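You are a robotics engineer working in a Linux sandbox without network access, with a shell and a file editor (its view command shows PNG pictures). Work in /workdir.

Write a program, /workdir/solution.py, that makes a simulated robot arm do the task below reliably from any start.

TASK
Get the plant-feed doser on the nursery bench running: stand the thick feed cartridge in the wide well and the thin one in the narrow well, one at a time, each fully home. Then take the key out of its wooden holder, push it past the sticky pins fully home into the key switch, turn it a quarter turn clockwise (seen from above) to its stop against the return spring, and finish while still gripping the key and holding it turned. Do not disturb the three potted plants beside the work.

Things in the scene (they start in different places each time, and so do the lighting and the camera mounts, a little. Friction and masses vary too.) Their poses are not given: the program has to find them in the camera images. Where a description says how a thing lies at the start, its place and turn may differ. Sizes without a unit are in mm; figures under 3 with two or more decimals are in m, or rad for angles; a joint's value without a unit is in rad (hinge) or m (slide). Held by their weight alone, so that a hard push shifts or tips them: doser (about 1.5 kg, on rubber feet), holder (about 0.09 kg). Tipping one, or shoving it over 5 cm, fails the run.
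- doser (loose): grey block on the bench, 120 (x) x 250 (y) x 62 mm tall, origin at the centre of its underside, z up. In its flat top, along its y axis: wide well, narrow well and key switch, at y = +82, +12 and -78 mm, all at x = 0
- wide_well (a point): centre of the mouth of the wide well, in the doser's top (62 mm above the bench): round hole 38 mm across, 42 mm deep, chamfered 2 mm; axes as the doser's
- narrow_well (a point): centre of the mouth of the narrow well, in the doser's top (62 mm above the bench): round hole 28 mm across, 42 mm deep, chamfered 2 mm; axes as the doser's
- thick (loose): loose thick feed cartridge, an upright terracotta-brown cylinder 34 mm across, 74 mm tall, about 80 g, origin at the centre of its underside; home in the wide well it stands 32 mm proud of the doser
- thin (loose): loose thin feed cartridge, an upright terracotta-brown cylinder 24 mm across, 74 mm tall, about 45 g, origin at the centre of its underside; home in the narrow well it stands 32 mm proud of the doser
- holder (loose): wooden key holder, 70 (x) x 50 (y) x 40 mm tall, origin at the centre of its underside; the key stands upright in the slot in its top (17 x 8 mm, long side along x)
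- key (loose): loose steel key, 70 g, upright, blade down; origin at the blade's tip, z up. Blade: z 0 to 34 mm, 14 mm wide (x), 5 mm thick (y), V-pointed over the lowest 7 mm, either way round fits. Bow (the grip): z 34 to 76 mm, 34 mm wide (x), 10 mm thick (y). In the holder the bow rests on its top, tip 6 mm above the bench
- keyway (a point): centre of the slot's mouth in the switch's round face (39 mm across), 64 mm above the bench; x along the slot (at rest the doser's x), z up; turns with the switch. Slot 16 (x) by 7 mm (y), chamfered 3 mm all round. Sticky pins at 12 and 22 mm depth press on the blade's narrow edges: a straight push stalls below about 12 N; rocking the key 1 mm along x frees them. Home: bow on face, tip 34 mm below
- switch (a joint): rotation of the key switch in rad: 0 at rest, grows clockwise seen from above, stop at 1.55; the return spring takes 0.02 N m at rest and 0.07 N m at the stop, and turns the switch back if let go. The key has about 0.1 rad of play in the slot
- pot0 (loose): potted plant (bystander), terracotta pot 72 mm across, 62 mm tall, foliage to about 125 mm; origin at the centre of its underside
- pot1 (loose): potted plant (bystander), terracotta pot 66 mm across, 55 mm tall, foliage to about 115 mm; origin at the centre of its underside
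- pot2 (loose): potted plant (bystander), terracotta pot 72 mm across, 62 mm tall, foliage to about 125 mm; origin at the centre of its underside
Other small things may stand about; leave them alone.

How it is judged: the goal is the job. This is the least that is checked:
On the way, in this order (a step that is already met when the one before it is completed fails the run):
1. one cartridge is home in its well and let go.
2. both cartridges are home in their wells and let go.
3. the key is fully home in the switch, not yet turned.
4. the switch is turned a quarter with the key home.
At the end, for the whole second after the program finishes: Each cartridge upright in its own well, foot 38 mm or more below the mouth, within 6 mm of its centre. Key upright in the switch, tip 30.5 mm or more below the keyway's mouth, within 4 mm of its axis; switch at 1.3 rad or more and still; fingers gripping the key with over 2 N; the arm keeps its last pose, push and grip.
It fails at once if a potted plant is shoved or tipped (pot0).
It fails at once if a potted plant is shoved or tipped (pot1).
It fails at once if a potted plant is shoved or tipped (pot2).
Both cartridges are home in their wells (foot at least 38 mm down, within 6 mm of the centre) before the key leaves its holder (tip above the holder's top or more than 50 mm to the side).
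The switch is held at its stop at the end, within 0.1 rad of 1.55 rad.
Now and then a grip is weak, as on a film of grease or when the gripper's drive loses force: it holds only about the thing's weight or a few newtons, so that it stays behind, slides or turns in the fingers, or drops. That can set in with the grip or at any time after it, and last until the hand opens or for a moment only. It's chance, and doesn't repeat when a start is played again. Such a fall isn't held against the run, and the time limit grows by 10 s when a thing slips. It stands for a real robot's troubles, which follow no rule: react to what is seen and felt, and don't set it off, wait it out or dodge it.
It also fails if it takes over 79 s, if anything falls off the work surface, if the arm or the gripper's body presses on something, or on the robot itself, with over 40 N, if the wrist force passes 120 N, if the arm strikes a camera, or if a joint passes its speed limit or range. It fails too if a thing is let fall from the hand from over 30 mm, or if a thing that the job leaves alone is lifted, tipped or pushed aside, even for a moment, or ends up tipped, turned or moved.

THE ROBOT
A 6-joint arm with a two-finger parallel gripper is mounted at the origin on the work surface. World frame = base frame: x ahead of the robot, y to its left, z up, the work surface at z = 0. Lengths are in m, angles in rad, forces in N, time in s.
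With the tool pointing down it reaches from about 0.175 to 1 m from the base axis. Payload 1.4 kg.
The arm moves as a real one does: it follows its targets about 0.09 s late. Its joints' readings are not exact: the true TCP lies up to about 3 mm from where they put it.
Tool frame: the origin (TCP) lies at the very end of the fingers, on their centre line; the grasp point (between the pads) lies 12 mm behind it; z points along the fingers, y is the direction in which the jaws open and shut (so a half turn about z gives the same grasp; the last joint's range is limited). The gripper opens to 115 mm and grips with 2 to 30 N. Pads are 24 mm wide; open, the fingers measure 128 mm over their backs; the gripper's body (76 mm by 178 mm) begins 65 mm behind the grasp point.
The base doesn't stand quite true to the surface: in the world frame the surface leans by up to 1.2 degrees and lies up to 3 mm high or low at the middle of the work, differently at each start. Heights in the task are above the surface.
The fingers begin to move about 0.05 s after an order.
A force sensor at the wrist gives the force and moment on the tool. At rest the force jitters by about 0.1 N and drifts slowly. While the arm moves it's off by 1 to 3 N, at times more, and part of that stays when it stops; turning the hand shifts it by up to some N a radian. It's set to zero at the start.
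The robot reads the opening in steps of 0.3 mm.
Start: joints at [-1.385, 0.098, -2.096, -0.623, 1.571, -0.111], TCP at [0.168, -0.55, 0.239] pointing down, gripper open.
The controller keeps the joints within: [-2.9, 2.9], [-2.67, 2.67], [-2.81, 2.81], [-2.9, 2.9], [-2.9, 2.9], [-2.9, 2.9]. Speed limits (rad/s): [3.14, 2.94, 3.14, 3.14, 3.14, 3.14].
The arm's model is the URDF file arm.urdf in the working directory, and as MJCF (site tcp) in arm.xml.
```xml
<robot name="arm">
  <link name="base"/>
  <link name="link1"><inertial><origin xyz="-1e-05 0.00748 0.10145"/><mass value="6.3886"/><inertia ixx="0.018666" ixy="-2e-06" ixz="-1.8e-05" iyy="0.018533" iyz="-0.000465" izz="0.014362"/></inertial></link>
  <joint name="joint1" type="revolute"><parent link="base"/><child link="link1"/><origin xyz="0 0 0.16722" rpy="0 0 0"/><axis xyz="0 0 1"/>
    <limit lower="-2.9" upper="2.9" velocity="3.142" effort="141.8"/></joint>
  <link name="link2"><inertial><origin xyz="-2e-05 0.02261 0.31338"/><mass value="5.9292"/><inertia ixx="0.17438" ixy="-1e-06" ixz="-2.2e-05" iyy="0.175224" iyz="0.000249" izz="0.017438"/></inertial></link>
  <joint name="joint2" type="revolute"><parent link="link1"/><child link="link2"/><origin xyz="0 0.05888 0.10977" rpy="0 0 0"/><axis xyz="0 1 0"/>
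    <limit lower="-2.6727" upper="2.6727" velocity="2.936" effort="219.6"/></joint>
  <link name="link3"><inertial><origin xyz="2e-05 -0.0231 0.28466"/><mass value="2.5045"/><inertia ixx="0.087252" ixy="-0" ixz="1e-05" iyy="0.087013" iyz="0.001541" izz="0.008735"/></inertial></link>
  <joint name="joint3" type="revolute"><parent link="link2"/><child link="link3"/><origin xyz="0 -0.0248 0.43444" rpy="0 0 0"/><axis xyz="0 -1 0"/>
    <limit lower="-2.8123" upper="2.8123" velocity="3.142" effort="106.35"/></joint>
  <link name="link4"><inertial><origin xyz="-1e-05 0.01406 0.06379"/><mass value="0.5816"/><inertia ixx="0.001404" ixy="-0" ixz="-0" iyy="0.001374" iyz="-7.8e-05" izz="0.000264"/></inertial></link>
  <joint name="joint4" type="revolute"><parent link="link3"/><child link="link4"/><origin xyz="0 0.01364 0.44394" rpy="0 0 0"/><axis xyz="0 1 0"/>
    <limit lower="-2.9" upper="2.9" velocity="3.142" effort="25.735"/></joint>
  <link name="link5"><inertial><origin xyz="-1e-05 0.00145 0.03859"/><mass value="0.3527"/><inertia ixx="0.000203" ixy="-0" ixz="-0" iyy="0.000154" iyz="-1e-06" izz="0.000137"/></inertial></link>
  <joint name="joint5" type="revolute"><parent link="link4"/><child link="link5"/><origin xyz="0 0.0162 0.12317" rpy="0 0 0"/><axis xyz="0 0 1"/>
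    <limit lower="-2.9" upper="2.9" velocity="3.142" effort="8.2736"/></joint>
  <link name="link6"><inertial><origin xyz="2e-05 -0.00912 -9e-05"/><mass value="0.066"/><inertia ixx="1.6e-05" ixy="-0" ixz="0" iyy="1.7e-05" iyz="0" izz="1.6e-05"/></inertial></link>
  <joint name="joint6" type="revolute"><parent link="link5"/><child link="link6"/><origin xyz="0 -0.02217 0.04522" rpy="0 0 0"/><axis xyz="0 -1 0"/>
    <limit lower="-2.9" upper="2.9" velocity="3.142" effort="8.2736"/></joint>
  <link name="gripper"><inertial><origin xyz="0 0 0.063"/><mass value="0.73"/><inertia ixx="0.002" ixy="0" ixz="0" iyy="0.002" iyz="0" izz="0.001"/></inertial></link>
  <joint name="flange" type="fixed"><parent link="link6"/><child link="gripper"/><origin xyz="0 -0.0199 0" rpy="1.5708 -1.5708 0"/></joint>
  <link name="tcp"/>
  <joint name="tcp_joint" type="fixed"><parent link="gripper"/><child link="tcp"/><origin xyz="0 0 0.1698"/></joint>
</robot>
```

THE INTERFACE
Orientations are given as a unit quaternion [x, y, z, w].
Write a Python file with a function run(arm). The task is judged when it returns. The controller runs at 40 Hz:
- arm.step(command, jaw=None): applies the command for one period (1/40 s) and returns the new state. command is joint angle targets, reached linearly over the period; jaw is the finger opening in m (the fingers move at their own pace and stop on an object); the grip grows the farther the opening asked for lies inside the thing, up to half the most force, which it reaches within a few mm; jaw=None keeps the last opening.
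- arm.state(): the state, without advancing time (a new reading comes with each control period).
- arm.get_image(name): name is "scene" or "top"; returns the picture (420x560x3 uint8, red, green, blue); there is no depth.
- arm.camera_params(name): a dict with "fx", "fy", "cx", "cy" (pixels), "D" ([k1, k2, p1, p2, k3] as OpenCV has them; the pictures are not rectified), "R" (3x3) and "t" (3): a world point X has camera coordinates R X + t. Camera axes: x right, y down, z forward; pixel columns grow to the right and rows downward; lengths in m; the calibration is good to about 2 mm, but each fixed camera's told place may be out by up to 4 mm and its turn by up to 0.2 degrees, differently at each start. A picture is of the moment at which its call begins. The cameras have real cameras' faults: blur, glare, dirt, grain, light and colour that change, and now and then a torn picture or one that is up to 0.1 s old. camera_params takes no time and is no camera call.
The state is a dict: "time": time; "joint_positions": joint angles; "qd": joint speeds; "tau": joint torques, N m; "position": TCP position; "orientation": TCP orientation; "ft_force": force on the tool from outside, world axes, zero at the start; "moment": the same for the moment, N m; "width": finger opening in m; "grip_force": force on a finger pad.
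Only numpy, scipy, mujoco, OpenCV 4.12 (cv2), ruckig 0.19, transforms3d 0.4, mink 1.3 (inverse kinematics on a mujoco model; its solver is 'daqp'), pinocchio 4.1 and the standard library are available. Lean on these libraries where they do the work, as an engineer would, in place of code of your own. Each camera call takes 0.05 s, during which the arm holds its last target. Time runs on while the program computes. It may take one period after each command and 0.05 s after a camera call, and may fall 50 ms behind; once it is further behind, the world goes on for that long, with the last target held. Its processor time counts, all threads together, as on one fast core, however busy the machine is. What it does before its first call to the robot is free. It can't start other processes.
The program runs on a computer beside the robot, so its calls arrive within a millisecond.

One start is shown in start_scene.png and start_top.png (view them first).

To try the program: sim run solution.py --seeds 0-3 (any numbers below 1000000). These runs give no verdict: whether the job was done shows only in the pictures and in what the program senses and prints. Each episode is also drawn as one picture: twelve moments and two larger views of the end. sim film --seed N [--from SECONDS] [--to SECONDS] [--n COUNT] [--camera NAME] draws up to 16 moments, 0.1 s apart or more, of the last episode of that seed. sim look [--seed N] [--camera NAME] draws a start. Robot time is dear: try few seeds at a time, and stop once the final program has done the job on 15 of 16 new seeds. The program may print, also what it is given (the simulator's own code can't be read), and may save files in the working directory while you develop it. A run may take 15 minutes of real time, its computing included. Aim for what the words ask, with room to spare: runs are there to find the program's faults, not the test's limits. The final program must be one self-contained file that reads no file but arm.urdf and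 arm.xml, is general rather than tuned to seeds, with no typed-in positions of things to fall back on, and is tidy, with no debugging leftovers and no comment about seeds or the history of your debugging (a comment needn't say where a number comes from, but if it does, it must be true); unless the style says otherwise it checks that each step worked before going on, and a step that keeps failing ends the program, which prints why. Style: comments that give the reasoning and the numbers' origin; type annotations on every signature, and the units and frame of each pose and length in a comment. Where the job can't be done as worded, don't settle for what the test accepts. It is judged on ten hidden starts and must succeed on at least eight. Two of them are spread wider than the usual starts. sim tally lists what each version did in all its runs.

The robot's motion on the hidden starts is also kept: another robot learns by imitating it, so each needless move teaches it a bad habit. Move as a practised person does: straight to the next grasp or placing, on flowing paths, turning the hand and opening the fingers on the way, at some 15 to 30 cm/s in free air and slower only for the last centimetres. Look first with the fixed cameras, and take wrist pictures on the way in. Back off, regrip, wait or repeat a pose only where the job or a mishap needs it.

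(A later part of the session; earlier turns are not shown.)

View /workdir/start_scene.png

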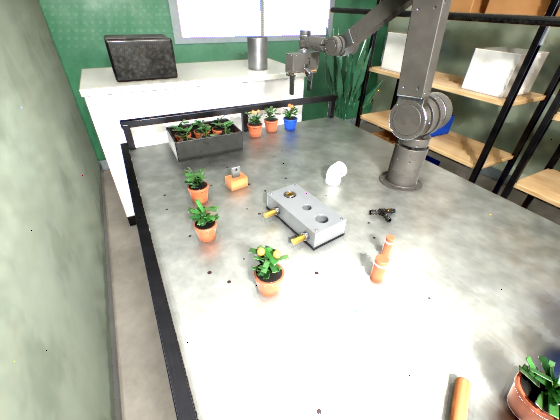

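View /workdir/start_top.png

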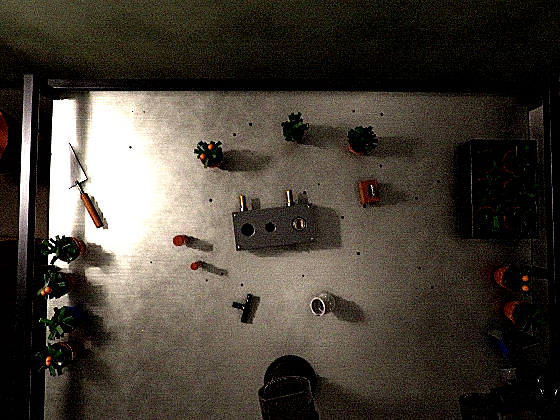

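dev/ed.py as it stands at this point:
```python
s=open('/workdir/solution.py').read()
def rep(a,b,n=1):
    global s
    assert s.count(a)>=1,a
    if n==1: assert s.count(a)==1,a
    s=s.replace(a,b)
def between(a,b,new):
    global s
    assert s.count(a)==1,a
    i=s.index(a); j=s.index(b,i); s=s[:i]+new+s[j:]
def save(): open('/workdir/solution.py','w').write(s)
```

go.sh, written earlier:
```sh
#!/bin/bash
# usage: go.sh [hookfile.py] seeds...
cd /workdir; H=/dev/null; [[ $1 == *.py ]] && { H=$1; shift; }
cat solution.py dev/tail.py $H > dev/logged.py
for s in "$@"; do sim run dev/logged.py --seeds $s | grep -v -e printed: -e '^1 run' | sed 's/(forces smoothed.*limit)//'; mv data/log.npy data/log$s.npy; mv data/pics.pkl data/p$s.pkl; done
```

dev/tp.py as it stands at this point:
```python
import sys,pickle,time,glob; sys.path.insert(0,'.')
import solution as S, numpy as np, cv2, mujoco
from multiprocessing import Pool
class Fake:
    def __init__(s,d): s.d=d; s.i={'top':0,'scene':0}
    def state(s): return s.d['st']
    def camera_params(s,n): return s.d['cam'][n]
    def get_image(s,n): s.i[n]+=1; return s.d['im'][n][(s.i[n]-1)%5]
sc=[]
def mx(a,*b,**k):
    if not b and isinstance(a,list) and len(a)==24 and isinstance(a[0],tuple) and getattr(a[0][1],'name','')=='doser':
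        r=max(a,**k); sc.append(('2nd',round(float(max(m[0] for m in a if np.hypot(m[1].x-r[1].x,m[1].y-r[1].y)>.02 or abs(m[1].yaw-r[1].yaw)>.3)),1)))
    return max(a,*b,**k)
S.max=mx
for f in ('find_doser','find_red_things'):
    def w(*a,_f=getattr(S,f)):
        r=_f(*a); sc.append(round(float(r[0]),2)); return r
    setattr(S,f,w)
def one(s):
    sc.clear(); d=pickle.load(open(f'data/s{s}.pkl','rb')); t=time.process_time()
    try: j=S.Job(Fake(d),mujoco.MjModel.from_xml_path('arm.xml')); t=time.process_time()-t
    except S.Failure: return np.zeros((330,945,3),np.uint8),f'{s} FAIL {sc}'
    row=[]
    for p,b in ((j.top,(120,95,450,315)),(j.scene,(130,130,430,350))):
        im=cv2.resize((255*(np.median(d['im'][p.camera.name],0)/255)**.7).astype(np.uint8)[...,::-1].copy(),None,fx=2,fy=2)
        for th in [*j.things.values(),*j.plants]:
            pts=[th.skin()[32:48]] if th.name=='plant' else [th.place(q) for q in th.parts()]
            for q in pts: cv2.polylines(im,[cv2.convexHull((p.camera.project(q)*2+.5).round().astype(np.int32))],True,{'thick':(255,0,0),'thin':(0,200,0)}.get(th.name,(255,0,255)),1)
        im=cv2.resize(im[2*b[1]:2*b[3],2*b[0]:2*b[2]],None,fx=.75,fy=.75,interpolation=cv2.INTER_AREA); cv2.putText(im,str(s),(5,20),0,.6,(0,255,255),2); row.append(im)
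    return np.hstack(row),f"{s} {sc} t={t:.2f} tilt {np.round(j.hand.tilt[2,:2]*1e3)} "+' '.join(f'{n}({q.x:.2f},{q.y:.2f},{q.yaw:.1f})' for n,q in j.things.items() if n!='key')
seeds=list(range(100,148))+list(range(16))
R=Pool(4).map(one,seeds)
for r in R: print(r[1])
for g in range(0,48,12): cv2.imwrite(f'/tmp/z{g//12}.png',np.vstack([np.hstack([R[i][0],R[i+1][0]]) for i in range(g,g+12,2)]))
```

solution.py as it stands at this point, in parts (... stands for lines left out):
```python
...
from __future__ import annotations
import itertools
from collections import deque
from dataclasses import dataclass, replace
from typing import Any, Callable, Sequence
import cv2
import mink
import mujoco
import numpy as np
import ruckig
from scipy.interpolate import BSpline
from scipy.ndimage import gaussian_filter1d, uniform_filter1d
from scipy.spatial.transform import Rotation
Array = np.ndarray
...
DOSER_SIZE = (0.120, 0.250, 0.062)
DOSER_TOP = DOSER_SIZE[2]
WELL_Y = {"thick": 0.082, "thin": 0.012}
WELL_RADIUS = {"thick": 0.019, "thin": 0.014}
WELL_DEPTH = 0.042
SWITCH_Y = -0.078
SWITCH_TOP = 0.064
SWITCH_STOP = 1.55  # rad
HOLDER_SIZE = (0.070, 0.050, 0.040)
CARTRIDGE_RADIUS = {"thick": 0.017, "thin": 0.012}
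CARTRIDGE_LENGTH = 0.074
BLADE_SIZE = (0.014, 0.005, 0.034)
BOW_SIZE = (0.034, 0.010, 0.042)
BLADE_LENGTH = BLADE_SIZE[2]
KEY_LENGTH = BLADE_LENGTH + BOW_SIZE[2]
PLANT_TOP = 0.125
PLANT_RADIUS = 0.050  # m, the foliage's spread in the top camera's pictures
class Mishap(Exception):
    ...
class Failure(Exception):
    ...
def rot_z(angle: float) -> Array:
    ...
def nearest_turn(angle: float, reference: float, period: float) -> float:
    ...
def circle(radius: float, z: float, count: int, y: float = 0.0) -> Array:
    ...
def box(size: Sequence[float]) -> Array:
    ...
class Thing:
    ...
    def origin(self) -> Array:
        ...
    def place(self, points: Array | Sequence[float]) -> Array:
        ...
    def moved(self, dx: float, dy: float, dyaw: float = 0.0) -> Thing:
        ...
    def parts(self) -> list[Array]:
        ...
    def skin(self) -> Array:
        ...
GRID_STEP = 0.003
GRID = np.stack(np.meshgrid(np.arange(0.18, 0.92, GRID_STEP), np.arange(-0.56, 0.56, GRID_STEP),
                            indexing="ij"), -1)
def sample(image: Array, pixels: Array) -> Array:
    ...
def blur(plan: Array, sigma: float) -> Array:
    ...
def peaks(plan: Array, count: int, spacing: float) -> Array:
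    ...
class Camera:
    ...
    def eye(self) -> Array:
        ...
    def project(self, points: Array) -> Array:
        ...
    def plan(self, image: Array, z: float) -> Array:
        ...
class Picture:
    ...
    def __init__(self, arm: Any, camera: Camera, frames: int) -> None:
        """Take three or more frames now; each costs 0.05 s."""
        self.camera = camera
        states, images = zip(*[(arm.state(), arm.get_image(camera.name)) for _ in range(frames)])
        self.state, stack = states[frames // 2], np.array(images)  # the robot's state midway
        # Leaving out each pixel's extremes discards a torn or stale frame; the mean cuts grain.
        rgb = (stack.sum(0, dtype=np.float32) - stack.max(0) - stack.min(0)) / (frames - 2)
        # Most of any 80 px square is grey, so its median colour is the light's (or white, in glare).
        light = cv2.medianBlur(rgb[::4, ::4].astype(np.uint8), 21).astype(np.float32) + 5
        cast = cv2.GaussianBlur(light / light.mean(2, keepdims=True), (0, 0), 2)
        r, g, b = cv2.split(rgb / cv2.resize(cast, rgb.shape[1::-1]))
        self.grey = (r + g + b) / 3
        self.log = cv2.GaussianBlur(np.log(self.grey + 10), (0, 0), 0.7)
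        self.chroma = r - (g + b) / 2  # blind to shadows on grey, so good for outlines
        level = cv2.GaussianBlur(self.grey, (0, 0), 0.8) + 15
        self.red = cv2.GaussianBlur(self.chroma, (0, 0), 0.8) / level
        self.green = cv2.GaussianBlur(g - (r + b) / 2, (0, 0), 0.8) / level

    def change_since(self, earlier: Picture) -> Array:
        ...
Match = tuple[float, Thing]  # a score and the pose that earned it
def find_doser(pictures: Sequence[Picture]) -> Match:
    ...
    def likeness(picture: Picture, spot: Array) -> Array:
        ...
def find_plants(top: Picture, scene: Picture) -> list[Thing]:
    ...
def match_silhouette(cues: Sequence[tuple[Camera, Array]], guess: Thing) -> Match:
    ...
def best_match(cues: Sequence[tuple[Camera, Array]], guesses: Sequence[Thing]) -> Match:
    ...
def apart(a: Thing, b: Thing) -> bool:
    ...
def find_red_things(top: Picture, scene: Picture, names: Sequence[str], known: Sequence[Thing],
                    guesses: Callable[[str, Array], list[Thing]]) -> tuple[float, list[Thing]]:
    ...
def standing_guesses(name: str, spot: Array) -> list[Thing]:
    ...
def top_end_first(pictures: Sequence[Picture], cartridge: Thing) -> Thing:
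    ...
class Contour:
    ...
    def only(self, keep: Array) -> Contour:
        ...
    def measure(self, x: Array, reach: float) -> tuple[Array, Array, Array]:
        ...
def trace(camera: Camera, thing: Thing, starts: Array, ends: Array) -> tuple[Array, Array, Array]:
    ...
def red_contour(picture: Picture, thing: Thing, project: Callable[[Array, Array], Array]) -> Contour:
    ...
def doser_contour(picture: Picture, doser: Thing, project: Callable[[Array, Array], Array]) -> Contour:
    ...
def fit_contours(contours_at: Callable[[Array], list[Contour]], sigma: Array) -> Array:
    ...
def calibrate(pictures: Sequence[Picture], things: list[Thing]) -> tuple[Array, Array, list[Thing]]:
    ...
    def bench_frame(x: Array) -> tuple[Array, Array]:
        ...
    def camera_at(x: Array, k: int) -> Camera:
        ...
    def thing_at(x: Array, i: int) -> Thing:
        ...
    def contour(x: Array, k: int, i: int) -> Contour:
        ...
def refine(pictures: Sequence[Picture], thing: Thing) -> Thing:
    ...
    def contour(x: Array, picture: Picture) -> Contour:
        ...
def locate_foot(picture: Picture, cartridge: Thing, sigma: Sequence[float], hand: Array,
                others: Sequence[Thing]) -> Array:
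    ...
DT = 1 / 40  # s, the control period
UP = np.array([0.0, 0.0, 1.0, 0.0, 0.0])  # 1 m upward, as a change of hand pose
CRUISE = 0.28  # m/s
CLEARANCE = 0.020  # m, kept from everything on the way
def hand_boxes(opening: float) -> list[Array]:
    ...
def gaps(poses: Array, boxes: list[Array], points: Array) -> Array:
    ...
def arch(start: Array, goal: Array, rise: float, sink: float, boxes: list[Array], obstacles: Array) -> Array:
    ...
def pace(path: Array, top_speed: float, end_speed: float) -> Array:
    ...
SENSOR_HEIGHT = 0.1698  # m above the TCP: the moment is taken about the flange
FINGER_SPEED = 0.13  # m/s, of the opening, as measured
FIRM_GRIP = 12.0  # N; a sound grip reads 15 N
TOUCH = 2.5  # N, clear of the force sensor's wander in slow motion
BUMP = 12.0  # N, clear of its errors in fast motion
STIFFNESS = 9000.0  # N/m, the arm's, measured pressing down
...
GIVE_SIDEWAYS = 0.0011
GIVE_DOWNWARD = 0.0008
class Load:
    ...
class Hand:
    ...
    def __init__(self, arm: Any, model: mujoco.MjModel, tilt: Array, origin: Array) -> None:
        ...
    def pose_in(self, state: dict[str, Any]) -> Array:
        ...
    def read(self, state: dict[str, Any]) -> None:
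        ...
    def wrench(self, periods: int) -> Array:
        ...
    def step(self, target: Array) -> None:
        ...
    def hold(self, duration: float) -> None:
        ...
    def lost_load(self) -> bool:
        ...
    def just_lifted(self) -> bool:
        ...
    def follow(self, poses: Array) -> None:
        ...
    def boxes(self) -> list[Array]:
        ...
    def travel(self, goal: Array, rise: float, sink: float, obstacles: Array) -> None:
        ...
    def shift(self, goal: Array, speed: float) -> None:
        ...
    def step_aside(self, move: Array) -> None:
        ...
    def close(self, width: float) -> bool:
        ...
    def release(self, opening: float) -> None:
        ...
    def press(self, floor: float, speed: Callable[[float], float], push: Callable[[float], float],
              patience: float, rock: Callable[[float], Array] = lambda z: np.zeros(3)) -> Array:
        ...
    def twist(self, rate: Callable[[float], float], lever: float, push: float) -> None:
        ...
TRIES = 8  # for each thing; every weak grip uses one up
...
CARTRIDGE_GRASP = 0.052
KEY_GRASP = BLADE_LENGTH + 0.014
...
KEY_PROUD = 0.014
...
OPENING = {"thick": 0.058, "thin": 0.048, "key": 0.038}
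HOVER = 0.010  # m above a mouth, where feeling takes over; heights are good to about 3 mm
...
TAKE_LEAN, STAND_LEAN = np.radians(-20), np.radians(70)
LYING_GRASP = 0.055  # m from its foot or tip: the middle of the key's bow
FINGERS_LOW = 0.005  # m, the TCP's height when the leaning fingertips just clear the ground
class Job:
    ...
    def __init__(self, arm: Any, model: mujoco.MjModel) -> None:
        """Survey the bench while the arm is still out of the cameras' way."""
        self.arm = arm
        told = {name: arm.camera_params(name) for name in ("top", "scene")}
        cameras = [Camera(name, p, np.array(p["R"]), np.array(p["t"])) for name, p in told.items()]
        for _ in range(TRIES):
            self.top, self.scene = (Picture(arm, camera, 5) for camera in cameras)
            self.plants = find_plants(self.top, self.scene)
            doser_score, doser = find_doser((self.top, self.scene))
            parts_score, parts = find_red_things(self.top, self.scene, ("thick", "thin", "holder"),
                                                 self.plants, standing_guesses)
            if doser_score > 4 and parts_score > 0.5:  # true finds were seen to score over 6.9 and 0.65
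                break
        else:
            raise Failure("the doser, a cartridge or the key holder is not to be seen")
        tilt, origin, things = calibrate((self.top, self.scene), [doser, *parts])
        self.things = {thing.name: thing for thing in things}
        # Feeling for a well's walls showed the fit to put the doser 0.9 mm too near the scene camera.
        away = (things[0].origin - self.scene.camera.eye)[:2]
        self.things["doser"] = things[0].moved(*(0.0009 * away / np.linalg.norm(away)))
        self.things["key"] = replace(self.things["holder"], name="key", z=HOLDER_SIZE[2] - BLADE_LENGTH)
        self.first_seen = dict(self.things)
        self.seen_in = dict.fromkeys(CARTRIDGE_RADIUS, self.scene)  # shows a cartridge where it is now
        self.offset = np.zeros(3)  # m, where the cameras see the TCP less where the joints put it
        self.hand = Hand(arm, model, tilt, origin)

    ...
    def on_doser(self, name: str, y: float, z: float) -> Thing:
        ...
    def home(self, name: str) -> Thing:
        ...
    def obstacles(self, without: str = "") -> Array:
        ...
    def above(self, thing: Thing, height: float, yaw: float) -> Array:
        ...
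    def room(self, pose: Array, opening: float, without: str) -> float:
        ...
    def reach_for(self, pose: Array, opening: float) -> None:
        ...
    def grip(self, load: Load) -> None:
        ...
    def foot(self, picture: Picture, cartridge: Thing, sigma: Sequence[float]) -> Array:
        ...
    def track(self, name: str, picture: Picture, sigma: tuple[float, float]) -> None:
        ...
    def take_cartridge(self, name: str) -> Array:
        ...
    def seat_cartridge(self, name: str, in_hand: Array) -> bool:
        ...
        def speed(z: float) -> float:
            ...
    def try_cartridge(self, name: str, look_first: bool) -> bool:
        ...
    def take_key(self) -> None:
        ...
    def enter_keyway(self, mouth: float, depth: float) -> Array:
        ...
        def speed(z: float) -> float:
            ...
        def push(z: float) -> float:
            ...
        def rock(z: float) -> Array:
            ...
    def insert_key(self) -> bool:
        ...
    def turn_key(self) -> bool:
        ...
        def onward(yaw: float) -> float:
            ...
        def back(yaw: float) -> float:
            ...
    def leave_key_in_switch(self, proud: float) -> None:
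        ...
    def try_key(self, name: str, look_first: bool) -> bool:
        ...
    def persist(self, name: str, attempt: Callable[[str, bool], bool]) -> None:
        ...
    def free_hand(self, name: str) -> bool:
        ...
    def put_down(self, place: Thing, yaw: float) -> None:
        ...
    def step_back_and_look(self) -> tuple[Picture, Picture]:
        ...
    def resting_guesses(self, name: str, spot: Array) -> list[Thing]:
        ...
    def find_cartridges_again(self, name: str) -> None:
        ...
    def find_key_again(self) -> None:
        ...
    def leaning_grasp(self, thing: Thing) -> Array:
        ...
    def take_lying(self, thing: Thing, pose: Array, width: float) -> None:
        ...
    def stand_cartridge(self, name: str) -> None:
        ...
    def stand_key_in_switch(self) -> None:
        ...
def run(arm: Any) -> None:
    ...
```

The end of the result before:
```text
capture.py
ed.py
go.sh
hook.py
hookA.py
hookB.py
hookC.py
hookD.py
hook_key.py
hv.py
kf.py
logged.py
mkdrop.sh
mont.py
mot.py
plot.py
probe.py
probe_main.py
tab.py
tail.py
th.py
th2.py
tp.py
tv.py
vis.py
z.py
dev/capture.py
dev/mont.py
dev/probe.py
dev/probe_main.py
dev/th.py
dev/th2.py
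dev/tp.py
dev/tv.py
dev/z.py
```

```bash
cd /workdir && cat dev/capture.py; sim run dev/capture.py --seeds 203 | tail -3; ls -t data | head -3
```

```text
import numpy as np, pickle, os, time
def run(arm):
    d={'cam':{n:arm.camera_params(n) for n in ('scene','top')},'im':{'scene':[],'top':[]},'st':arm.state()}
    for i in range(5):
        for n in ('top','scene'):
            d['im'][n].append(arm.get_image(n))
    pickle.dump(d,open('/workdir/data/cap.pkl','wb'))
seed 203: ran (1.8 s)
  peaks (forces smoothed over 0.04 s; joint_speed as a share of its limit): {'wrist_N': 0.02, 'joint_speed': 0.0}
1 run
cap.pkl
p106.pkl
log106.npy
```

```bash
cd /workdir && mv data/cap.pkl data/s203.pkl && cat > dev/one.py <<'EOF'
import sys,pickle; sys.path.insert(0,'.')
import solution as S, numpy as np, cv2
class Fake:
    def __init__(s,d): s.d=d; s.i={'top':0,'scene':0}
    def state(s): return s.d['st']
    def camera_params(s,n): return s.d['cam'][n]
    def get_image(s,n): s.i[n]+=1; return s.d['im'][n][(s.i[n]-1)%5]
d=pickle.load(open(f'data/s{sys.argv[1]}.pkl','rb')); a=Fake(d)
top,scene=[S.Picture(a,S.Camera(n,d['cam'][n],np.array(d['cam'][n]['R']),np.array(d['cam'][n]['t'])),5) for n in ('top','scene')]
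pl=S.find_plants(top,scene); print([np.round(p.origin,3) for p in pl]); print(S.find_doser((top,scene)))
sc,th=S.find_red_things(top,scene,("thick","thin","holder"),pl,S.standing_guesses); print(sc)
for t in th: print(t.name,np.round(t.origin,3),[round(float(S.match_silhouette([(p.camera,p.red)],t)[0]),2) for p in (top,scene)])
rows=[]
for p,b in ((top,(130,110,410,290)),(scene,(180,150,400,320))):
    im=np.median(d['im'][p.camera.name],0).astype(np.uint8)[...,::-1]
    g=lambda x:cv2.cvtColor(np.clip(x,0,255).astype(np.uint8),cv2.COLOR_GRAY2BGR)
    rows.append(np.hstack([cv2.resize(x[b[1]:b[3],b[0]:b[2]],(700,500),interpolation=cv2.INTER_CUBIC) for x in (im,g(p.red*600+60))]))
cv2.imwrite('/tmp/o.png',np.vstack(rows))
EOF
OMP_NUM_THREADS=1 python dev/one.py 203
```

View /tmp/o.png

```text
[array([ 0.696, -0.224,  0.   ]), array([ 0.807, -0.026,  0.   ]), array([0.675, 0.25 , 0.   ])]
(np.float64(6.887198040404991), Thing(name='doser', x=np.float64(0.6821624045608277), y=np.float64(0.05943575044536885), yaw=np.float64(-0.24434609527920614), z=0.0, lying=False))
0.40326444804668427
thick [0.564 0.223 0.   ] [0.92, 0.52]
thin [0.507 0.244 0.   ] [0.94, 0.66]
holder [0.786 0.121 0.   ] [0.46, 0.39]
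```

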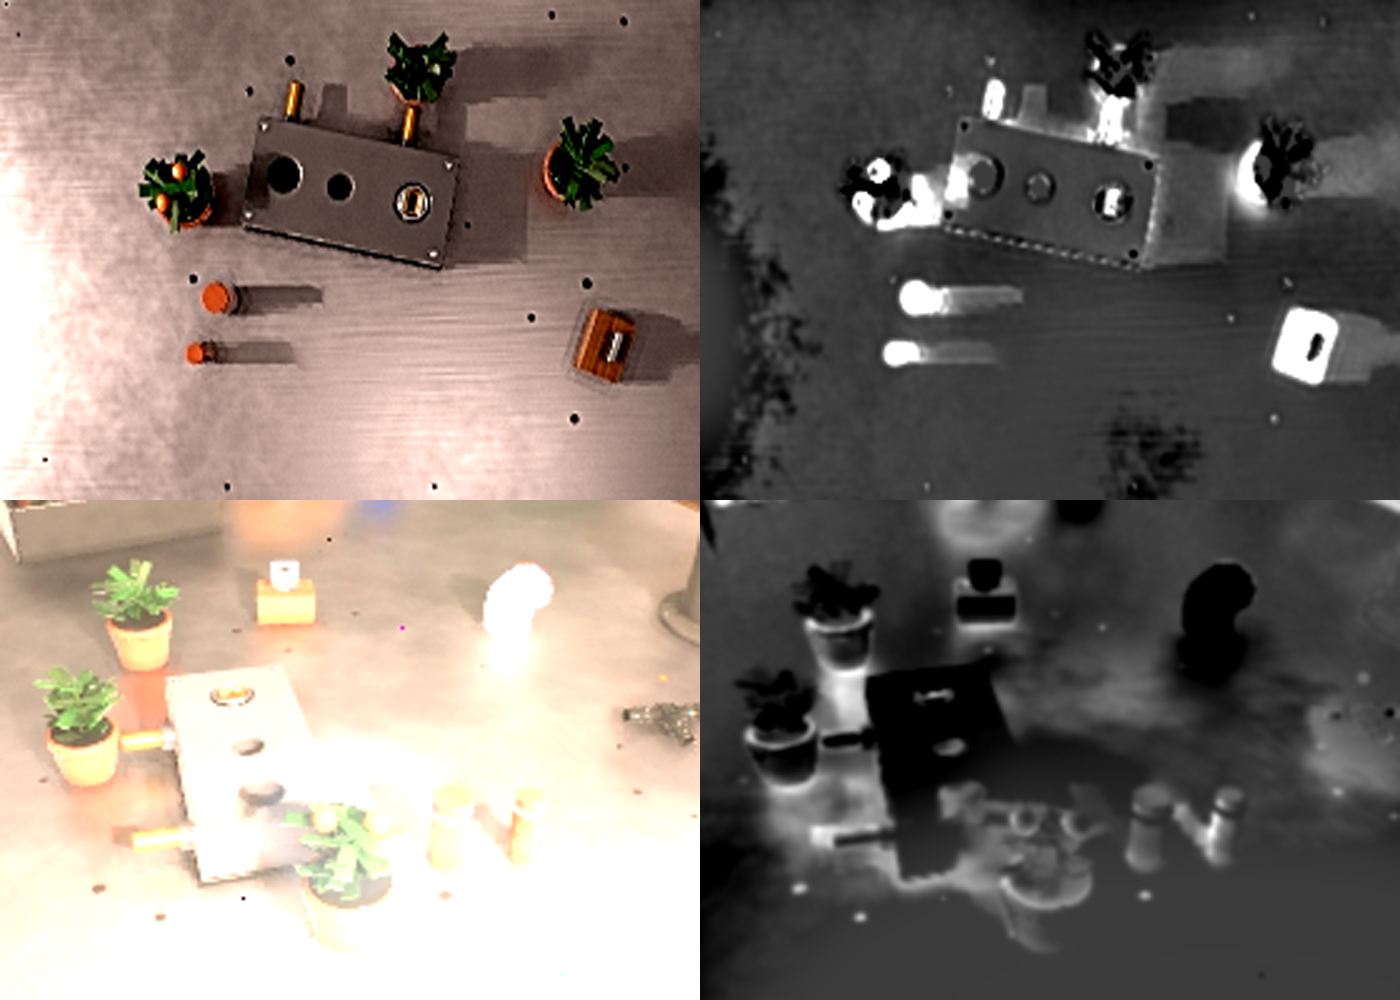

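```bash
cd /workdir && python - <<'EOF'
import pickle,numpy as np,glob,cv2
d=pickle.load(open('data/s203.pkl','rb'))
st=np.array(d['im']['scene']); print(st.reshape(5,-1,3).mean(1))
for n,(u,v) in dict(holder=(270,187),holdertop=(264,180),bench=(290,187),pot=(224,197),thick=(321,268),thin=(344,266),doser=(250,225),bench2=(333,262),b3=(300,215)).items(): print(n,st[:,v,u].tolist())
for f in sorted(glob.glob('data/s*.pkl')):
    d=pickle.load(open(f,'rb')); 
    r=[ (np.array(d['im'][n][2])[b[1]:b[3],b[0]:b[2]].max(2)>=250).mean() for n,b in (('top',(130,110,410,290)),('scene',(180,150,400,320)))]
    if max(r)>.12: print(f,np.round(r,2))
EOF
```

```text
[[233.53643282 218.53219388 198.0493835 ]
 [233.5277551  218.51582483 198.05283163]
 [233.55156888 218.50840561 198.03531037]
 [233.61298895 218.54752551 198.06263605]
 [233.58184099 218.5352466  198.03181122]]
holder [[255, 255, 197], [255, 255, 199], [255, 255, 202], [255, 255, 200], [255, 255, 199]]
holdertop [[255, 223, 152], [255, 220, 149], [255, 223, 150], [255, 221, 150], [255, 225, 153]]
bench [[227, 197, 174], [224, 195, 168], [224, 195, 171], [230, 199, 175], [227, 196, 174]]
pot [[255, 221, 143], [255, 223, 141], [255, 225, 143], [255, 224, 143], [255, 225, 144]]
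thick [[255, 255, 236], [255, 255, 239], [255, 255, 236], [255, 255, 234], [255, 255, 234]]
thin [[255, 255, 218], [255, 255, 221], [255, 255, 218], [255, 255, 218], [255, 255, 220]]
doser [[255, 255, 246], [255, 255, 245], [255, 255, 245], [255, 255, 246], [255, 255, 246]]
bench2 [[255, 240, 215], [255, 240, 214], [255, 245, 215], [255, 242, 214], [255, 242, 215]]
b3 [[255, 230, 205], [255, 230, 202], [255, 231, 205], [255, 231, 203], [255, 228, 203]]
data/s0.pkl [0.08 0.17]
data/s10.pkl [0.12 0.12]
data/s101.pkl [0.12 0.  ]
data/s103.pkl [0.28 0.2 ]
data/s105.pkl [0.24 0.16]
data/s106.pkl [0.16 0.11]
data/s108.pkl [0.13 0.19]
data/s109.pkl [0.27 0.14]
data/s11.pkl [0.65 0.02]
data/s110.pkl [0.15 0.54]
data/s113.pkl [0.13 0.  ]
data/s115.pkl [0.09 0.16]
data/s116.pkl [0.31 0.26]
data/s117.pkl [0.01 0.13]
data/s118.pkl [0.31 0.58]
data/s119.pkl [0.23 0.23]
data/s12.pkl [0.12 0.23]
data/s120.pkl [0.12 0.29]
data/s121.pkl [0.01 0.29]
data/s122.pkl [0.07 0.19]
data/s123.pkl [0.1  0.15]
data/s124.pkl [0.19 0.14]
data/s125.pkl [0.13 0.23]
data/s126.pkl [0.22 0.15]
data/s129.pkl [0.13 0.  ]
data/s13.pkl [0.12 0.19]
data/s130.pkl [0.14 0.16]
data/s132.pkl [0.21 0.08]
data/s133.pkl [0.03 0.22]
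data/s135.pkl [0.15 0.  ]
data/s136.pkl [0.12 0.1 ]
data/s137.pkl [0.17 0.05]
data/s139.pkl [0.06 0.13]
data/s14.pkl [0.12 0.05]
data/s140.pkl [0.14 0.02]
data/s141.pkl [0.11 0.22]
data/s144.pkl [0.12 0.  ]
data/s145.pkl [0.11 0.15]
data/s146.pkl [0.15 0.86]
data/s147.pkl [0.18 0.08]
data/s15.pkl [0.15 0.  ]
data/s2.pkl [0.04 0.16]
data/s203.pkl [0.1  0.66]
data/s3.pkl [0.13 0.14]
data/s5.pkl [0.2  0.05]
data/s6.pkl [0.02 0.19]
data/s8.pkl [0.01 0.12]
data/s9.pkl [0.43 0.  ]
```

```bash
cd /workdir && cp solution.py /tmp/old_solution.py && sed -i 's/^seeds=.*/seeds=list(range(100,148))+list(range(16))+[203]/' dev/tp.py && sed -i 's/{q.x:.2f},{q.y:.2f},{q.yaw:.1f}/{q.x:.4f},{q.y:.4f},{q.yaw:.3f}/' dev/tp.py && OMP_NUM_THREADS=1 python dev/tp.py > /tmp/before.txt; cat > /tmp/e9.py <<'EOF'
import sys; sys.path.insert(0,'dev')
from ed import rep, between, save
rep('''        self.grey = (r + g + b) / 3
''','''        self.grey = (r + g + b) / 3
        # Overexposure clips red first, then green, so that brown looks yellow. Restore them from
        # what is left: in terracotta, red tops green by about twice as much as green tops blue.
        g = np.where(rgb[..., 1] > 250, np.maximum(g, b), g)
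        r = np.where(rgb[..., 0] > 250, np.maximum(r, g + 2 * np.maximum(g - b, 0)), r)
''')
save()
EOF
python /tmp/e9.py; OMP_NUM_THREADS=1 python dev/one.py 203; OMP_NUM_THREADS=1 python dev/tp.py > /tmp/after.txt; cat > dev/cmp.py <<'EOF'
import re,numpy as np
for a,b in zip(open('/tmp/before.txt'),open('/tmp/after.txt')):
    f=lambda l:np.array([[float(x) for x in m] for m in re.findall(r'\((-?[\d.]+),(-?[\d.]+),(-?[\d.]+)\)',l)])
    A,B=f(a),f(b)
    s=lambda l:l[:l.find(']')+1]
    if A.shape!=B.shape: print(a,b); continue
    d=np.hypot(*(A-B)[:,:2].T)*1e3
    if d.max()>.5 or float(s(b).split()[-1][:-1])<.75: print(s(a),s(b),np.round(d,1))
EOF
python dev/cmp.py; python - <<'EOF'
import pickle,numpy as np,sys
sys.path.insert(0,'/workdir')
import solution as S, mujoco
sys.path.insert(0,'dev')
class Fake:
    def __init__(s,d): s.d=d; s.i={'top':0,'scene':0}
    def state(s): return s.d['st']
    def camera_params(s,n): return s.d['cam'][n]
    def get_image(s,n): s.i[n]+=1; return s.d['im'][n][(s.i[n]-1)%5]
for s in (0,1,2,3,4,6,7,8,9):
    d=pickle.load(open(f'data/s{s}.pkl','rb')); j=S.Job(Fake(d),mujoco.MjModel.from_xml_path('arm.xml'))
    o=[]
    for n,z in (('thick',.03),('holder',.02)):
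        u,v=j.scene.camera.project(j.things[n].origin+[0,0,z]).round().astype(int); c=np.array(d['im']['scene'][2],float)[v-1:v+2,u-1:u+2].mean((0,1)); o.append((c.round().tolist(),round((c[0]-c[1])/(c[1]-c[2]),1)))
    print(s,o)
EOF
```

View /tmp/o.png

```text
[array([ 0.696, -0.224,  0.   ]), array([ 0.81 , -0.023,  0.   ]), array([0.678, 0.247, 0.   ])]
(np.float64(6.887198040404991), Thing(name='doser', x=np.float64(0.6821624045608277), y=np.float64(0.05943575044536885), yaw=np.float64(-0.24434609527920614), z=0.0, lying=False))
0.7392630577087402
thick [0.564 0.223 0.   ] [0.92, 0.68]
thin [0.504 0.244 0.   ] [0.95, 0.8]
holder [ 0.501 -0.257  0.   ] [0.84, 0.74]
103 [('2nd', 3.0), 29.73, 0.83] 103 [('2nd', 3.0), 29.73, 0.86] [1.4 0.9 1.  1. ]
105 [('2nd', 6.9), 24.71, 0.84] 105 [('2nd', 6.9), 24.71, 0.82] [1.1 0.9 1.4 0.6]
106 [('2nd', 2.3), 14.81, 0.71] 106 [('2nd', 2.3), 14.81, 0.71] [1.4 1.1 1.1 0.8]
107 [('2nd', 3.2), 21.42, 0.82] 107 [('2nd', 3.2), 21.42, 0.83] [0.7 0.6 0.5 0.2]
110 [('2nd', 3.2), 17.56, 0.69] 110 [('2nd', 3.2), 17.56, 0.78] [0.9 1.1 1.3 2.3]
111 [('2nd', 2.4), 16.53, 0.66] 111 [('2nd', 2.4), 16.53, 0.66] [0.  0.1 0.  0.1]
117 [('2nd', 3.2), 9.07, 0.81] 117 [('2nd', 3.2), 9.07, 0.82] [2.7 2.9 3.  4.3]
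118 [('2nd', 5.1), 31.48, 0.69] 118 [('2nd', 5.1), 31.48, 0.87] [2.9 2.5 2.  2.9]
126 [('2nd', 3.4), 30.48, 0.9] 126 [('2nd', 3.4), 30.48, 0.91] [0.6 0.6 0.5 0.4]
130 [('2nd', 2.8), 25.69, 0.85] 130 [('2nd', 2.8), 25.69, 0.86] [0.2 0.5 0.3 0.5]
138 [('2nd', 3.0), 30.52, 0.76] 138 [('2nd', 3.0), 30.52, 0.76] [1.1 0.6 0.9 0.6]
146 [('2nd', 2.0), 19.29, 0.76] 146 [('2nd', 2.0), 19.29, 0.84] [3.  3.2 2.8 1.6]
3 [('2nd', 2.2), 22.61, 0.83] 3 [('2nd', 2.2), 22.61, 0.83] [1.3 1.2 1.  1. ]
6 [('2nd', 5.1), 31.45, 0.85] 6 [('2nd', 5.1), 31.45, 0.85] [0.2 0.3 0.5 0.3]
11 [('2nd', 1.7), 27.28, 0.84] 11 [('2nd', 1.7), 27.28, 0.85] [0.4 0.3 0.5 0.6]
14 [('2nd', 3.3), 23.01, 0.74] 14 [('2nd', 3.3), 23.01, 0.74] [0.3 0.4 0.1 0.4]
203 FAIL [('2nd', 3.1), 6.89, 0.4, ('2nd', 3.1), 6.89, 0.4, ('2nd', 3.1), 6.89, 0.4, ('2nd', 3.1), 6.89, 0.4, ('2nd', 3.1), 6.89, 0.4, ('2nd', 3.1), 6.89, 0.4, ('2nd', 3.1), 6.89, 0.4, ('2nd', 3.1), 6.89, 0.4]
 203 [('2nd', 3.1), 6.89, 0.74] t=0.43 tilt [ 17. -13.] doser(0.6817,0.0566,-0.218) thick(0.5656,0.2223,0.000) thin(0.5059,0.2468,0.000) holder(0.5010,-0.2572,-0.377)

0 [([233.0, 135.0, 94.0], np.float64(2.4)), ([211.0, 139.0, 83.0], np.float64(1.3))]
1 [([212.0, 111.0, 68.0], np.float64(2.3)), ([209.0, 135.0, 82.0], np.float64(1.4))]
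2 [([255.0, 155.0, 94.0], np.float64(1.6)), ([231.0, 150.0, 75.0], np.float64(1.1))]
3 [([255.0, 175.0, 117.0], np.float64(1.4)), ([213.0, 137.0, 82.0], np.float64(1.4))]
4 [([221.0, 115.0, 84.0], np.float64(3.4)), ([212.0, 132.0, 81.0], np.float64(1.6))]
6 [([191.0, 91.0, 59.0], np.float64(3.1)), ([243.0, 153.0, 93.0], np.float64(1.5))]
7 [([141.0, 61.0, 37.0], np.float64(3.3)), ([116.0, 61.0, 31.0], np.float64(1.8))]
8 [([211.0, 110.0, 64.0], np.float64(2.2)), ([201.0, 136.0, 88.0], np.float64(1.3))]
9 [([157.0, 100.0, 80.0], np.float64(2.9)), ([106.0, 50.0, 12.0], np.float64(1.5))]
```

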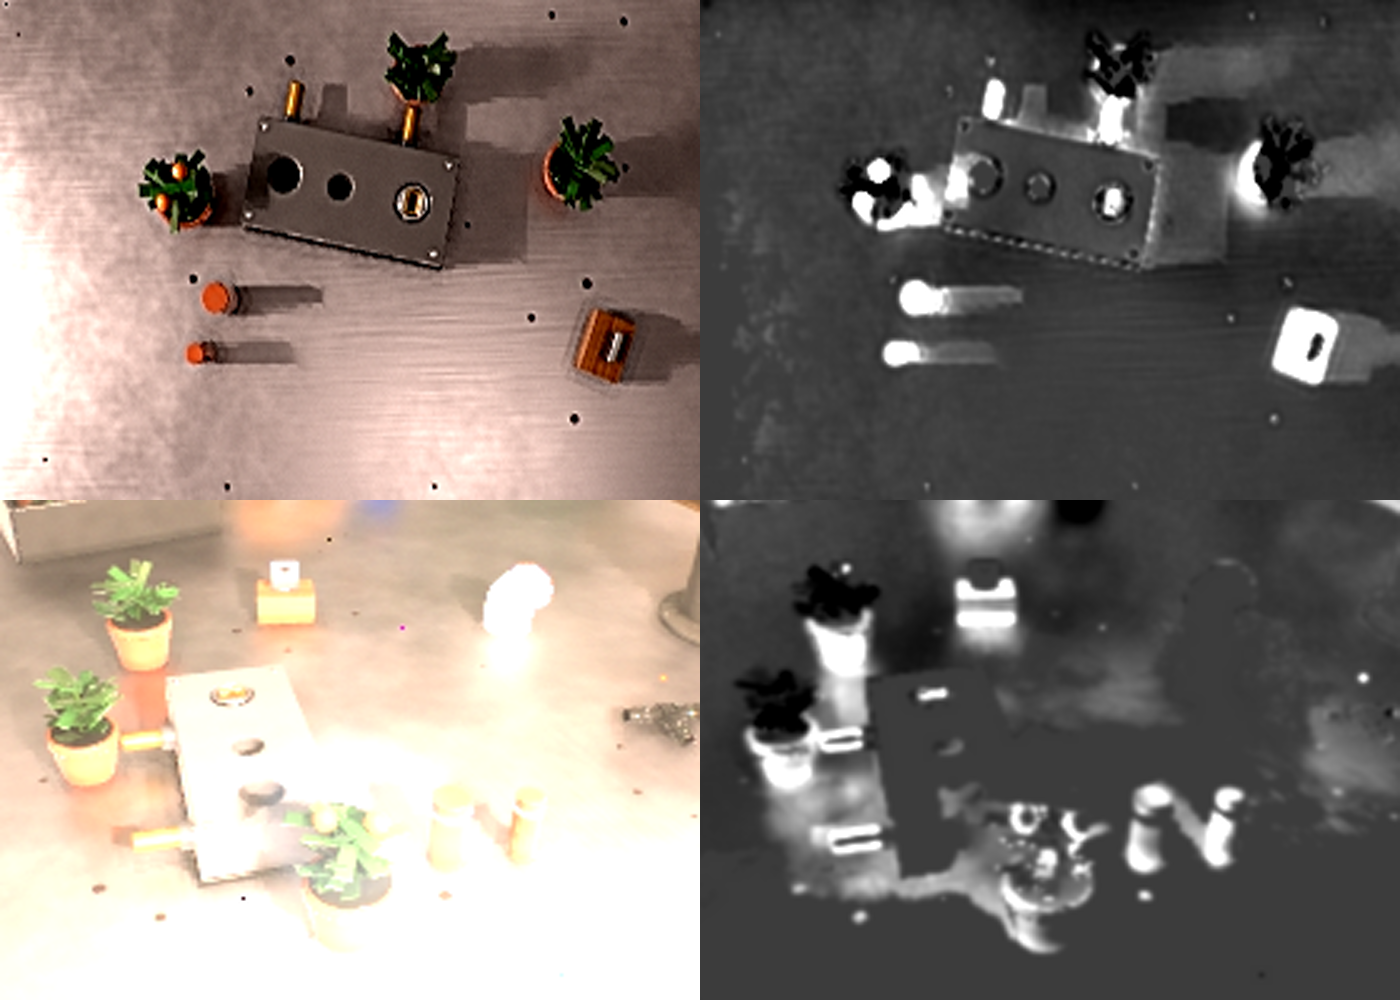

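```bash
cd /workdir && cat > dev/ev.py <<'EOF'
import pickle,numpy as np,sys,mujoco,importlib.util
def load(p,n):
    sp=importlib.util.spec_from_file_location(n,p); m=importlib.util.module_from_spec(sp); sys.modules[n]=m; sp.loader.exec_module(m); return m
O,N=load('/tmp/old_solution.py','o'),load('/workdir/solution.py','n')
class Arm:
    def __init__(s,d): s.d=d; s.i=0
    def camera_params(s,n): return s.d['cam'][n]
    def state(s): return s.d['pics'][0][1]
    def get_image(s,n): s.i+=1; return s.d['pics'][s.i-1][2]
M=mujoco.MjModel.from_xml_path('arm.xml')
for s in (103,105,106,110,146,3,6,14,109,122,147,111,102,9,104):
    d=pickle.load(open(f'data/p{s}.pkl','rb')); L=np.load(f'data/log{s}.npy')
    jo,jn=O.Job(Arm(d),M),N.Job(Arm(d),M)
    yaw=L[:,9]; k=np.nonzero(np.abs(yaw-yaw[-1])>1.5)[0][-1]
    a,b=L[k,6:8],L[-1,6:8]; th=yaw[-1]-yaw[k]; R=O.rot_z(th)[:2,:2]
    c=np.linalg.solve(np.eye(2)-R,b-R@a)
    near=(np.hypot(*(L[:,6:8]-c).T)<.01)&(L[:,13]>14); z=L[near,8][0] if near.any() else np.nan
    P=jo.hand.tilt@np.r_[c,L[near,8].min()-.048]+jo.hand.origin
    print(s,*[np.round((j.hand.tilt@j.home('key').origin+j.hand.origin-P)*1e3,1) for j in (jo,jn)],sep='\t')
class Fake:
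    def __init__(s,d): s.d=d; s.i={'top':0,'scene':0}
    def state(s): return s.d['st']
    def camera_params(s,n): return s.d['cam'][n]
    def get_image(s,n): s.i[n]+=1; return s.d['im'][n][(s.i[n]-1)%5]
for s in (117,118,146,110):
    d=pickle.load(open(f'data/s{s}.pkl','rb'))
    for m in (O,N):
        j=m.Job(Fake(d),M); print(s,[np.round((j.hand.tilt@t.origin+j.hand.origin)*1e3,1).tolist() for t in j.things.values()][:4])
EOF
OMP_NUM_THREADS=1 python dev/ev.py
```

```text
103	[ 1.3  5.3 -0. ]	[ 0.4  4.2 -0.4]
105	[ 0.7  3.7 -0.7]	[ 0.2  3.1 -0.6]
106	[1.4 3.1 0.2]	[ 0.7  1.4 -0.4]
110	[-5.8  1.5 -2.1]	[-5.1  1.9 -2.1]
146	[3.7 4.3 4.9]	[2.5 1.9 5.3]
3	[ 2.6  0.1 -0.9]	[ 2.1 -1.1 -1.2]
6	[ 0.3 -0.5 -0.2]	[ 0.3 -0.1 -0.3]
14	[-0.4  4.1  0.4]	[-0.5  3.9  0.3]
109	[-1.8 -1.   0.1]	[-1.9 -1.  -0. ]
122	[-1.7  2.2  2.1]	[-1.7  2.2  2.1]
147	[-1.4 -1.7  0.6]	[-1.5 -1.6  0.5]
111	[-4.4 -1.3  0.5]	[-4.4 -1.3  0.6]
102	[ 1.8  2.1 -0.1]	[ 1.7  2.  -0.1]
9	[3.7 1.9 1.5]	[3.6 1.8 1.4]
104	[-1.6  2.7 -1. ]	[-1.5  2.9 -1.1]
117 [[655.7, 56.6, 1.8], [464.3, 403.4, 9.4], [370.2, 320.4, 8.0], [459.7, -372.0, -6.4]]
117 [[654.4, 54.2, -0.2], [461.7, 402.2, 4.9], [367.7, 318.8, 4.6], [459.2, -376.4, -3.6]]
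118 [[623.4, 110.9, 0.3], [417.8, 374.7, 1.8], [497.2, 344.6, 1.9], [535.4, -360.2, -4.7]]
118 [[622.3, 108.2, -0.8], [416.7, 372.6, -0.4], [496.4, 342.8, -0.1], [533.6, -362.5, -4.5]]
146 [[587.2, -61.9, -1.9], [529.2, 182.5, -1.5], [521.0, 258.4, -1.4], [457.8, -359.2, -2.4]]
146 [[585.8, -64.6, -2.7], [527.6, 179.6, -5.1], [519.1, 256.3, -5.9], [457.0, -360.6, 1.7]]
110 [[502.4, -42.9, -2.5], [474.2, 417.7, -4.8], [604.4, 231.2, -2.4], [510.2, -371.5, -1.0]]
110 [[503.2, -42.4, -2.4], [475.3, 417.9, -4.0], [605.7, 231.5, -1.8], [511.4, -373.5, -1.3]]
```

```bash
cd /workdir && cat > dev/aug.py <<'EOF'
import sys,pickle; sys.path.insert(0,'.')
import solution as S, numpy as np, cv2, mujoco
from multiprocessing import Pool
S.TRIES=1
class Fake:
    def __init__(s,d,cam=None,f=None): s.d=d; s.i={'top':0,'scene':0}; s.cam=cam; s.f=f
    def state(s): return s.d['st']
    def camera_params(s,n): return s.d['cam'][n]
    def get_image(s,n):
        s.i[n]+=1; im=s.d['im'][n][(s.i[n]-1)%5]
        if n==s.cam or s.cam=='both':
            box=(130,110,410,290) if n=='top' else (180,150,400,320)
            im=np.clip(s.f(im.astype(np.float32),np.median(im[box[1]:box[3],box[0]:box[2]])),0,255).astype(np.uint8)
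        return im
rng=np.random.default_rng(0)
F={'bright':lambda im,m:im*max(235/m,1)*np.array([1.1,1,.88]),'brightblue':lambda im,m:im*max(235/m,1)*np.array([.88,1,1.1]),'dark':lambda im,m:im*35/m+rng.normal(0,3,im.shape),'blur':lambda im,m:cv2.GaussianBlur(im,(0,0),1.4)}
sc=[]
for f in ('find_doser','find_red_things'):
    def w(*a,_f=getattr(S,f)):
        r=_f(*a); sc.append(round(float(r[0]),2)); w.last=r; return r
    setattr(S,f,w)
def one(s):
    M=mujoco.MjModel.from_xml_path('arm.xml'); d=pickle.load(open(f'data/s{s}.pkl','rb')); j0=S.Job(Fake(d),M); out={}
    B=lambda j:np.array([j.hand.tilt@t.origin+j.hand.origin for t in [j.home('key'),j.home('thick'),*j.things.values()]])
    for cam in ('top','scene'):
        for k,f in F.items():
            sc.clear()
            try:
                j=S.Job(Fake(d,cam,f),M); e=np.linalg.norm(B(j)-B(j0),axis=1).max()*1e3
                pe=max(min(np.linalg.norm(p.origin-q.origin) for q in j.plants) for p in j0.plants)*1e3
            except S.Failure: e=pe=np.nan
            out[cam,k]=(e,pe,*sc)
    return out
seeds=list(range(100,132))
R=Pool(4).map(one,seeds)
for k in R[0]:
    A=np.array([r[k] for r in R]); print(k,'stop',np.isnan(A[:,0]).sum(),'err med %.1f'%np.nanmedian(A[:,0]),'>6mm',[(s,round(a[0])) for s,a in zip(seeds,A) if a[0]>6],'plants',[(s,round(a[1])) for s,a in zip(seeds,A) if a[1]>25],'stops',[(s,a[2],a[3]) for s,a in zip(seeds,A.tolist()) if np.isnan(a[0])])
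EOF
OMP_NUM_THREADS=1 python dev/aug.py; python - <<'EOF'
import pickle,numpy as np,glob
for n,b in (('top',(130,110,410,290)),('scene',(180,150,400,320))):
    print(n,sorted(int(np.median(pickle.load(open(f,'rb'))['im'][n][2][b[1]:b[3],b[0]:b[2]])) for f in glob.glob('/workdir/data/s*.pkl')))
EOF
```

```text
('top', 'bright') stop 0 err med 0.9 >6mm [] plants [(127, 231)] stops []
('top', 'brightblue') stop 0 err med 0.7 >6mm [(110, 395)] plants [] stops []
('top', 'dark') stop 0 err med 0.6 >6mm [] plants [] stops []
('top', 'blur') stop 0 err med 1.3 >6mm [(122, 6)] plants [] stops []
('scene', 'bright') stop 0 err med 1.4 >6mm [] plants [] stops []
('scene', 'brightblue') stop 0 err med 2.4 >6mm [(106, 384)] plants [] stops []
('scene', 'dark') stop 0 err med 0.6 >6mm [] plants [] stops []
('scene', 'blur') stop 0 err med 1.6 >6mm [(118, 8)] plants [] stops []
top [59, 72, 75, 77, 79, 79, 79, 79, 81, 83, 90, 90, 90, 90, 92, 92, 92, 92, 92, 94, 96, 96, 99, 99, 99, 103, 107, 107, 107, 108, 108, 108, 110, 110, 110, 110, 112, 114, 117, 119, 121, 123, 123, 128, 132, 134, 136, 138, 138, 143, 145, 145, 147, 149, 156, 158, 160, 163, 167, 169, 169, 187, 191, 220, 255]
scene [57, 60, 63, 66, 71, 77, 77, 78, 80, 81, 88, 88, 90, 91, 99, 102, 102, 106, 106, 118, 121, 121, 122, 122, 127, 127, 130, 133, 133, 133, 140, 141, 141, 144, 144, 146, 146, 147, 150, 150, 150, 152, 152, 155, 158, 158, 159, 159, 161, 162, 165, 165, 165, 167, 174, 175, 177, 178, 178, 181, 181, 230, 243, 255, 255]
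```

```bash
cd /workdir && cat > /tmp/e10.py <<'EOF'
import sys; sys.path.insert(0,'dev')
from ed import rep, between, save
rep('what is left: in terracotta, red tops green by about twice as much as green tops blue.','what is left: in wood and terracotta, red tops green by roughly twice what green tops blue.')
rep('over 6.9 and 0.65','over 6.8 and 0.65')
save()
EOF
python /tmp/e10.py; dev/go.sh 203
```

```text
seed 203: ran (27.84 s, 0.37 s of it while the program computed)
  peaks : {'wrist_N': 17.81, 'joint_speed': 0.38}
    [7.84] press z 112.8 dxy [-0.1 -0. ] F [-2.2 -0.8 10. ] maxlat 2.6 maxFz 9.6
    [7.84] The thick cartridge caught the rim: shifting it.
    [8.62] press z 112.4 dxy [-0.3  0. ] F [-4.5 -0.4 13.1] maxlat 5.0 maxFz 14.6
    [8.62] The thick cartridge caught the rim: shifting it.
    [10.44] press z 71.0 dxy [-0.1 -0. ] F [-2.  -0.6  8.2] maxlat 2.3 maxFz 7.5
    [16.52] press z 70.6 dxy [-0. -0.] F [-1.3 -1.1  8.7] maxlat 2.0 maxFz 8.6
    [24.12] press z 76.8 dxy [ 2.1 -1.4] F [-3.9 -0.1 17.9] maxlat 5.1 maxFz 17.6
    [26.54] Done: the key is held at the stop (hand turned 1.78 rad, 0.30 N m).
seed 203 drawn, picture: /workdir/pics/film_105_203.png
```

```bash
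cd /workdir && md5sum solution.py; sim run solution.py --seeds 210-213
```

```text
2018d1c0a2790932f2ad66ff952aa9de  solution.py
seed 210: ran (26.19 s, 0.37 s of it while the program computed)
  peaks (forces smoothed over 0.04 s; joint_speed as a share of its limit): {'wrist_N': 23.67, 'joint_speed': 0.38}
  printed:
    Trouble with the thin cartridge: the grip is weak.
    Done: the key is held at the stop (hand turned 1.78 rad, 0.29 N m).
seed 211: ran (27.52 s, 0.38 s of it while the program computed)
  peaks (forces smoothed over 0.04 s; joint_speed as a share of its limit): {'wrist_N': 19.05, 'joint_speed': 0.38}
  printed:
    Trouble with the thick cartridge: the grip is weak.
    Done: the key is held at the stop (hand turned 1.78 rad, 0.30 N m).
seed 212: ran (27.56 s, 0.36 s of it while the program computed)
  peaks (forces smoothed over 0.04 s; joint_speed as a share of its limit): {'wrist_N': 22.19, 'joint_speed': 0.38}
  printed:
    Done: the key is held at the stop (hand turned 1.78 rad, 0.30 N m).
seed 213: ran (24.94 s, 0.39 s of it while the program computed)
  peaks (forces smoothed over 0.04 s; joint_speed as a share of its limit): {'wrist_N': 23.63, 'joint_speed': 0.38}
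  printed:
    Done: the key is held at the stop (hand turned 1.79 rad, 0.29 N m).
seed 210 drawn, picture: /workdir/pics/film_109_210.png
seed 211 drawn, picture: /workdir/pics/film_109_211.png
seed 212 drawn, picture: /workdir/pics/film_109_212.png
seed 213 drawn, picture: /workdir/pics/film_109_213.png
4 run
```

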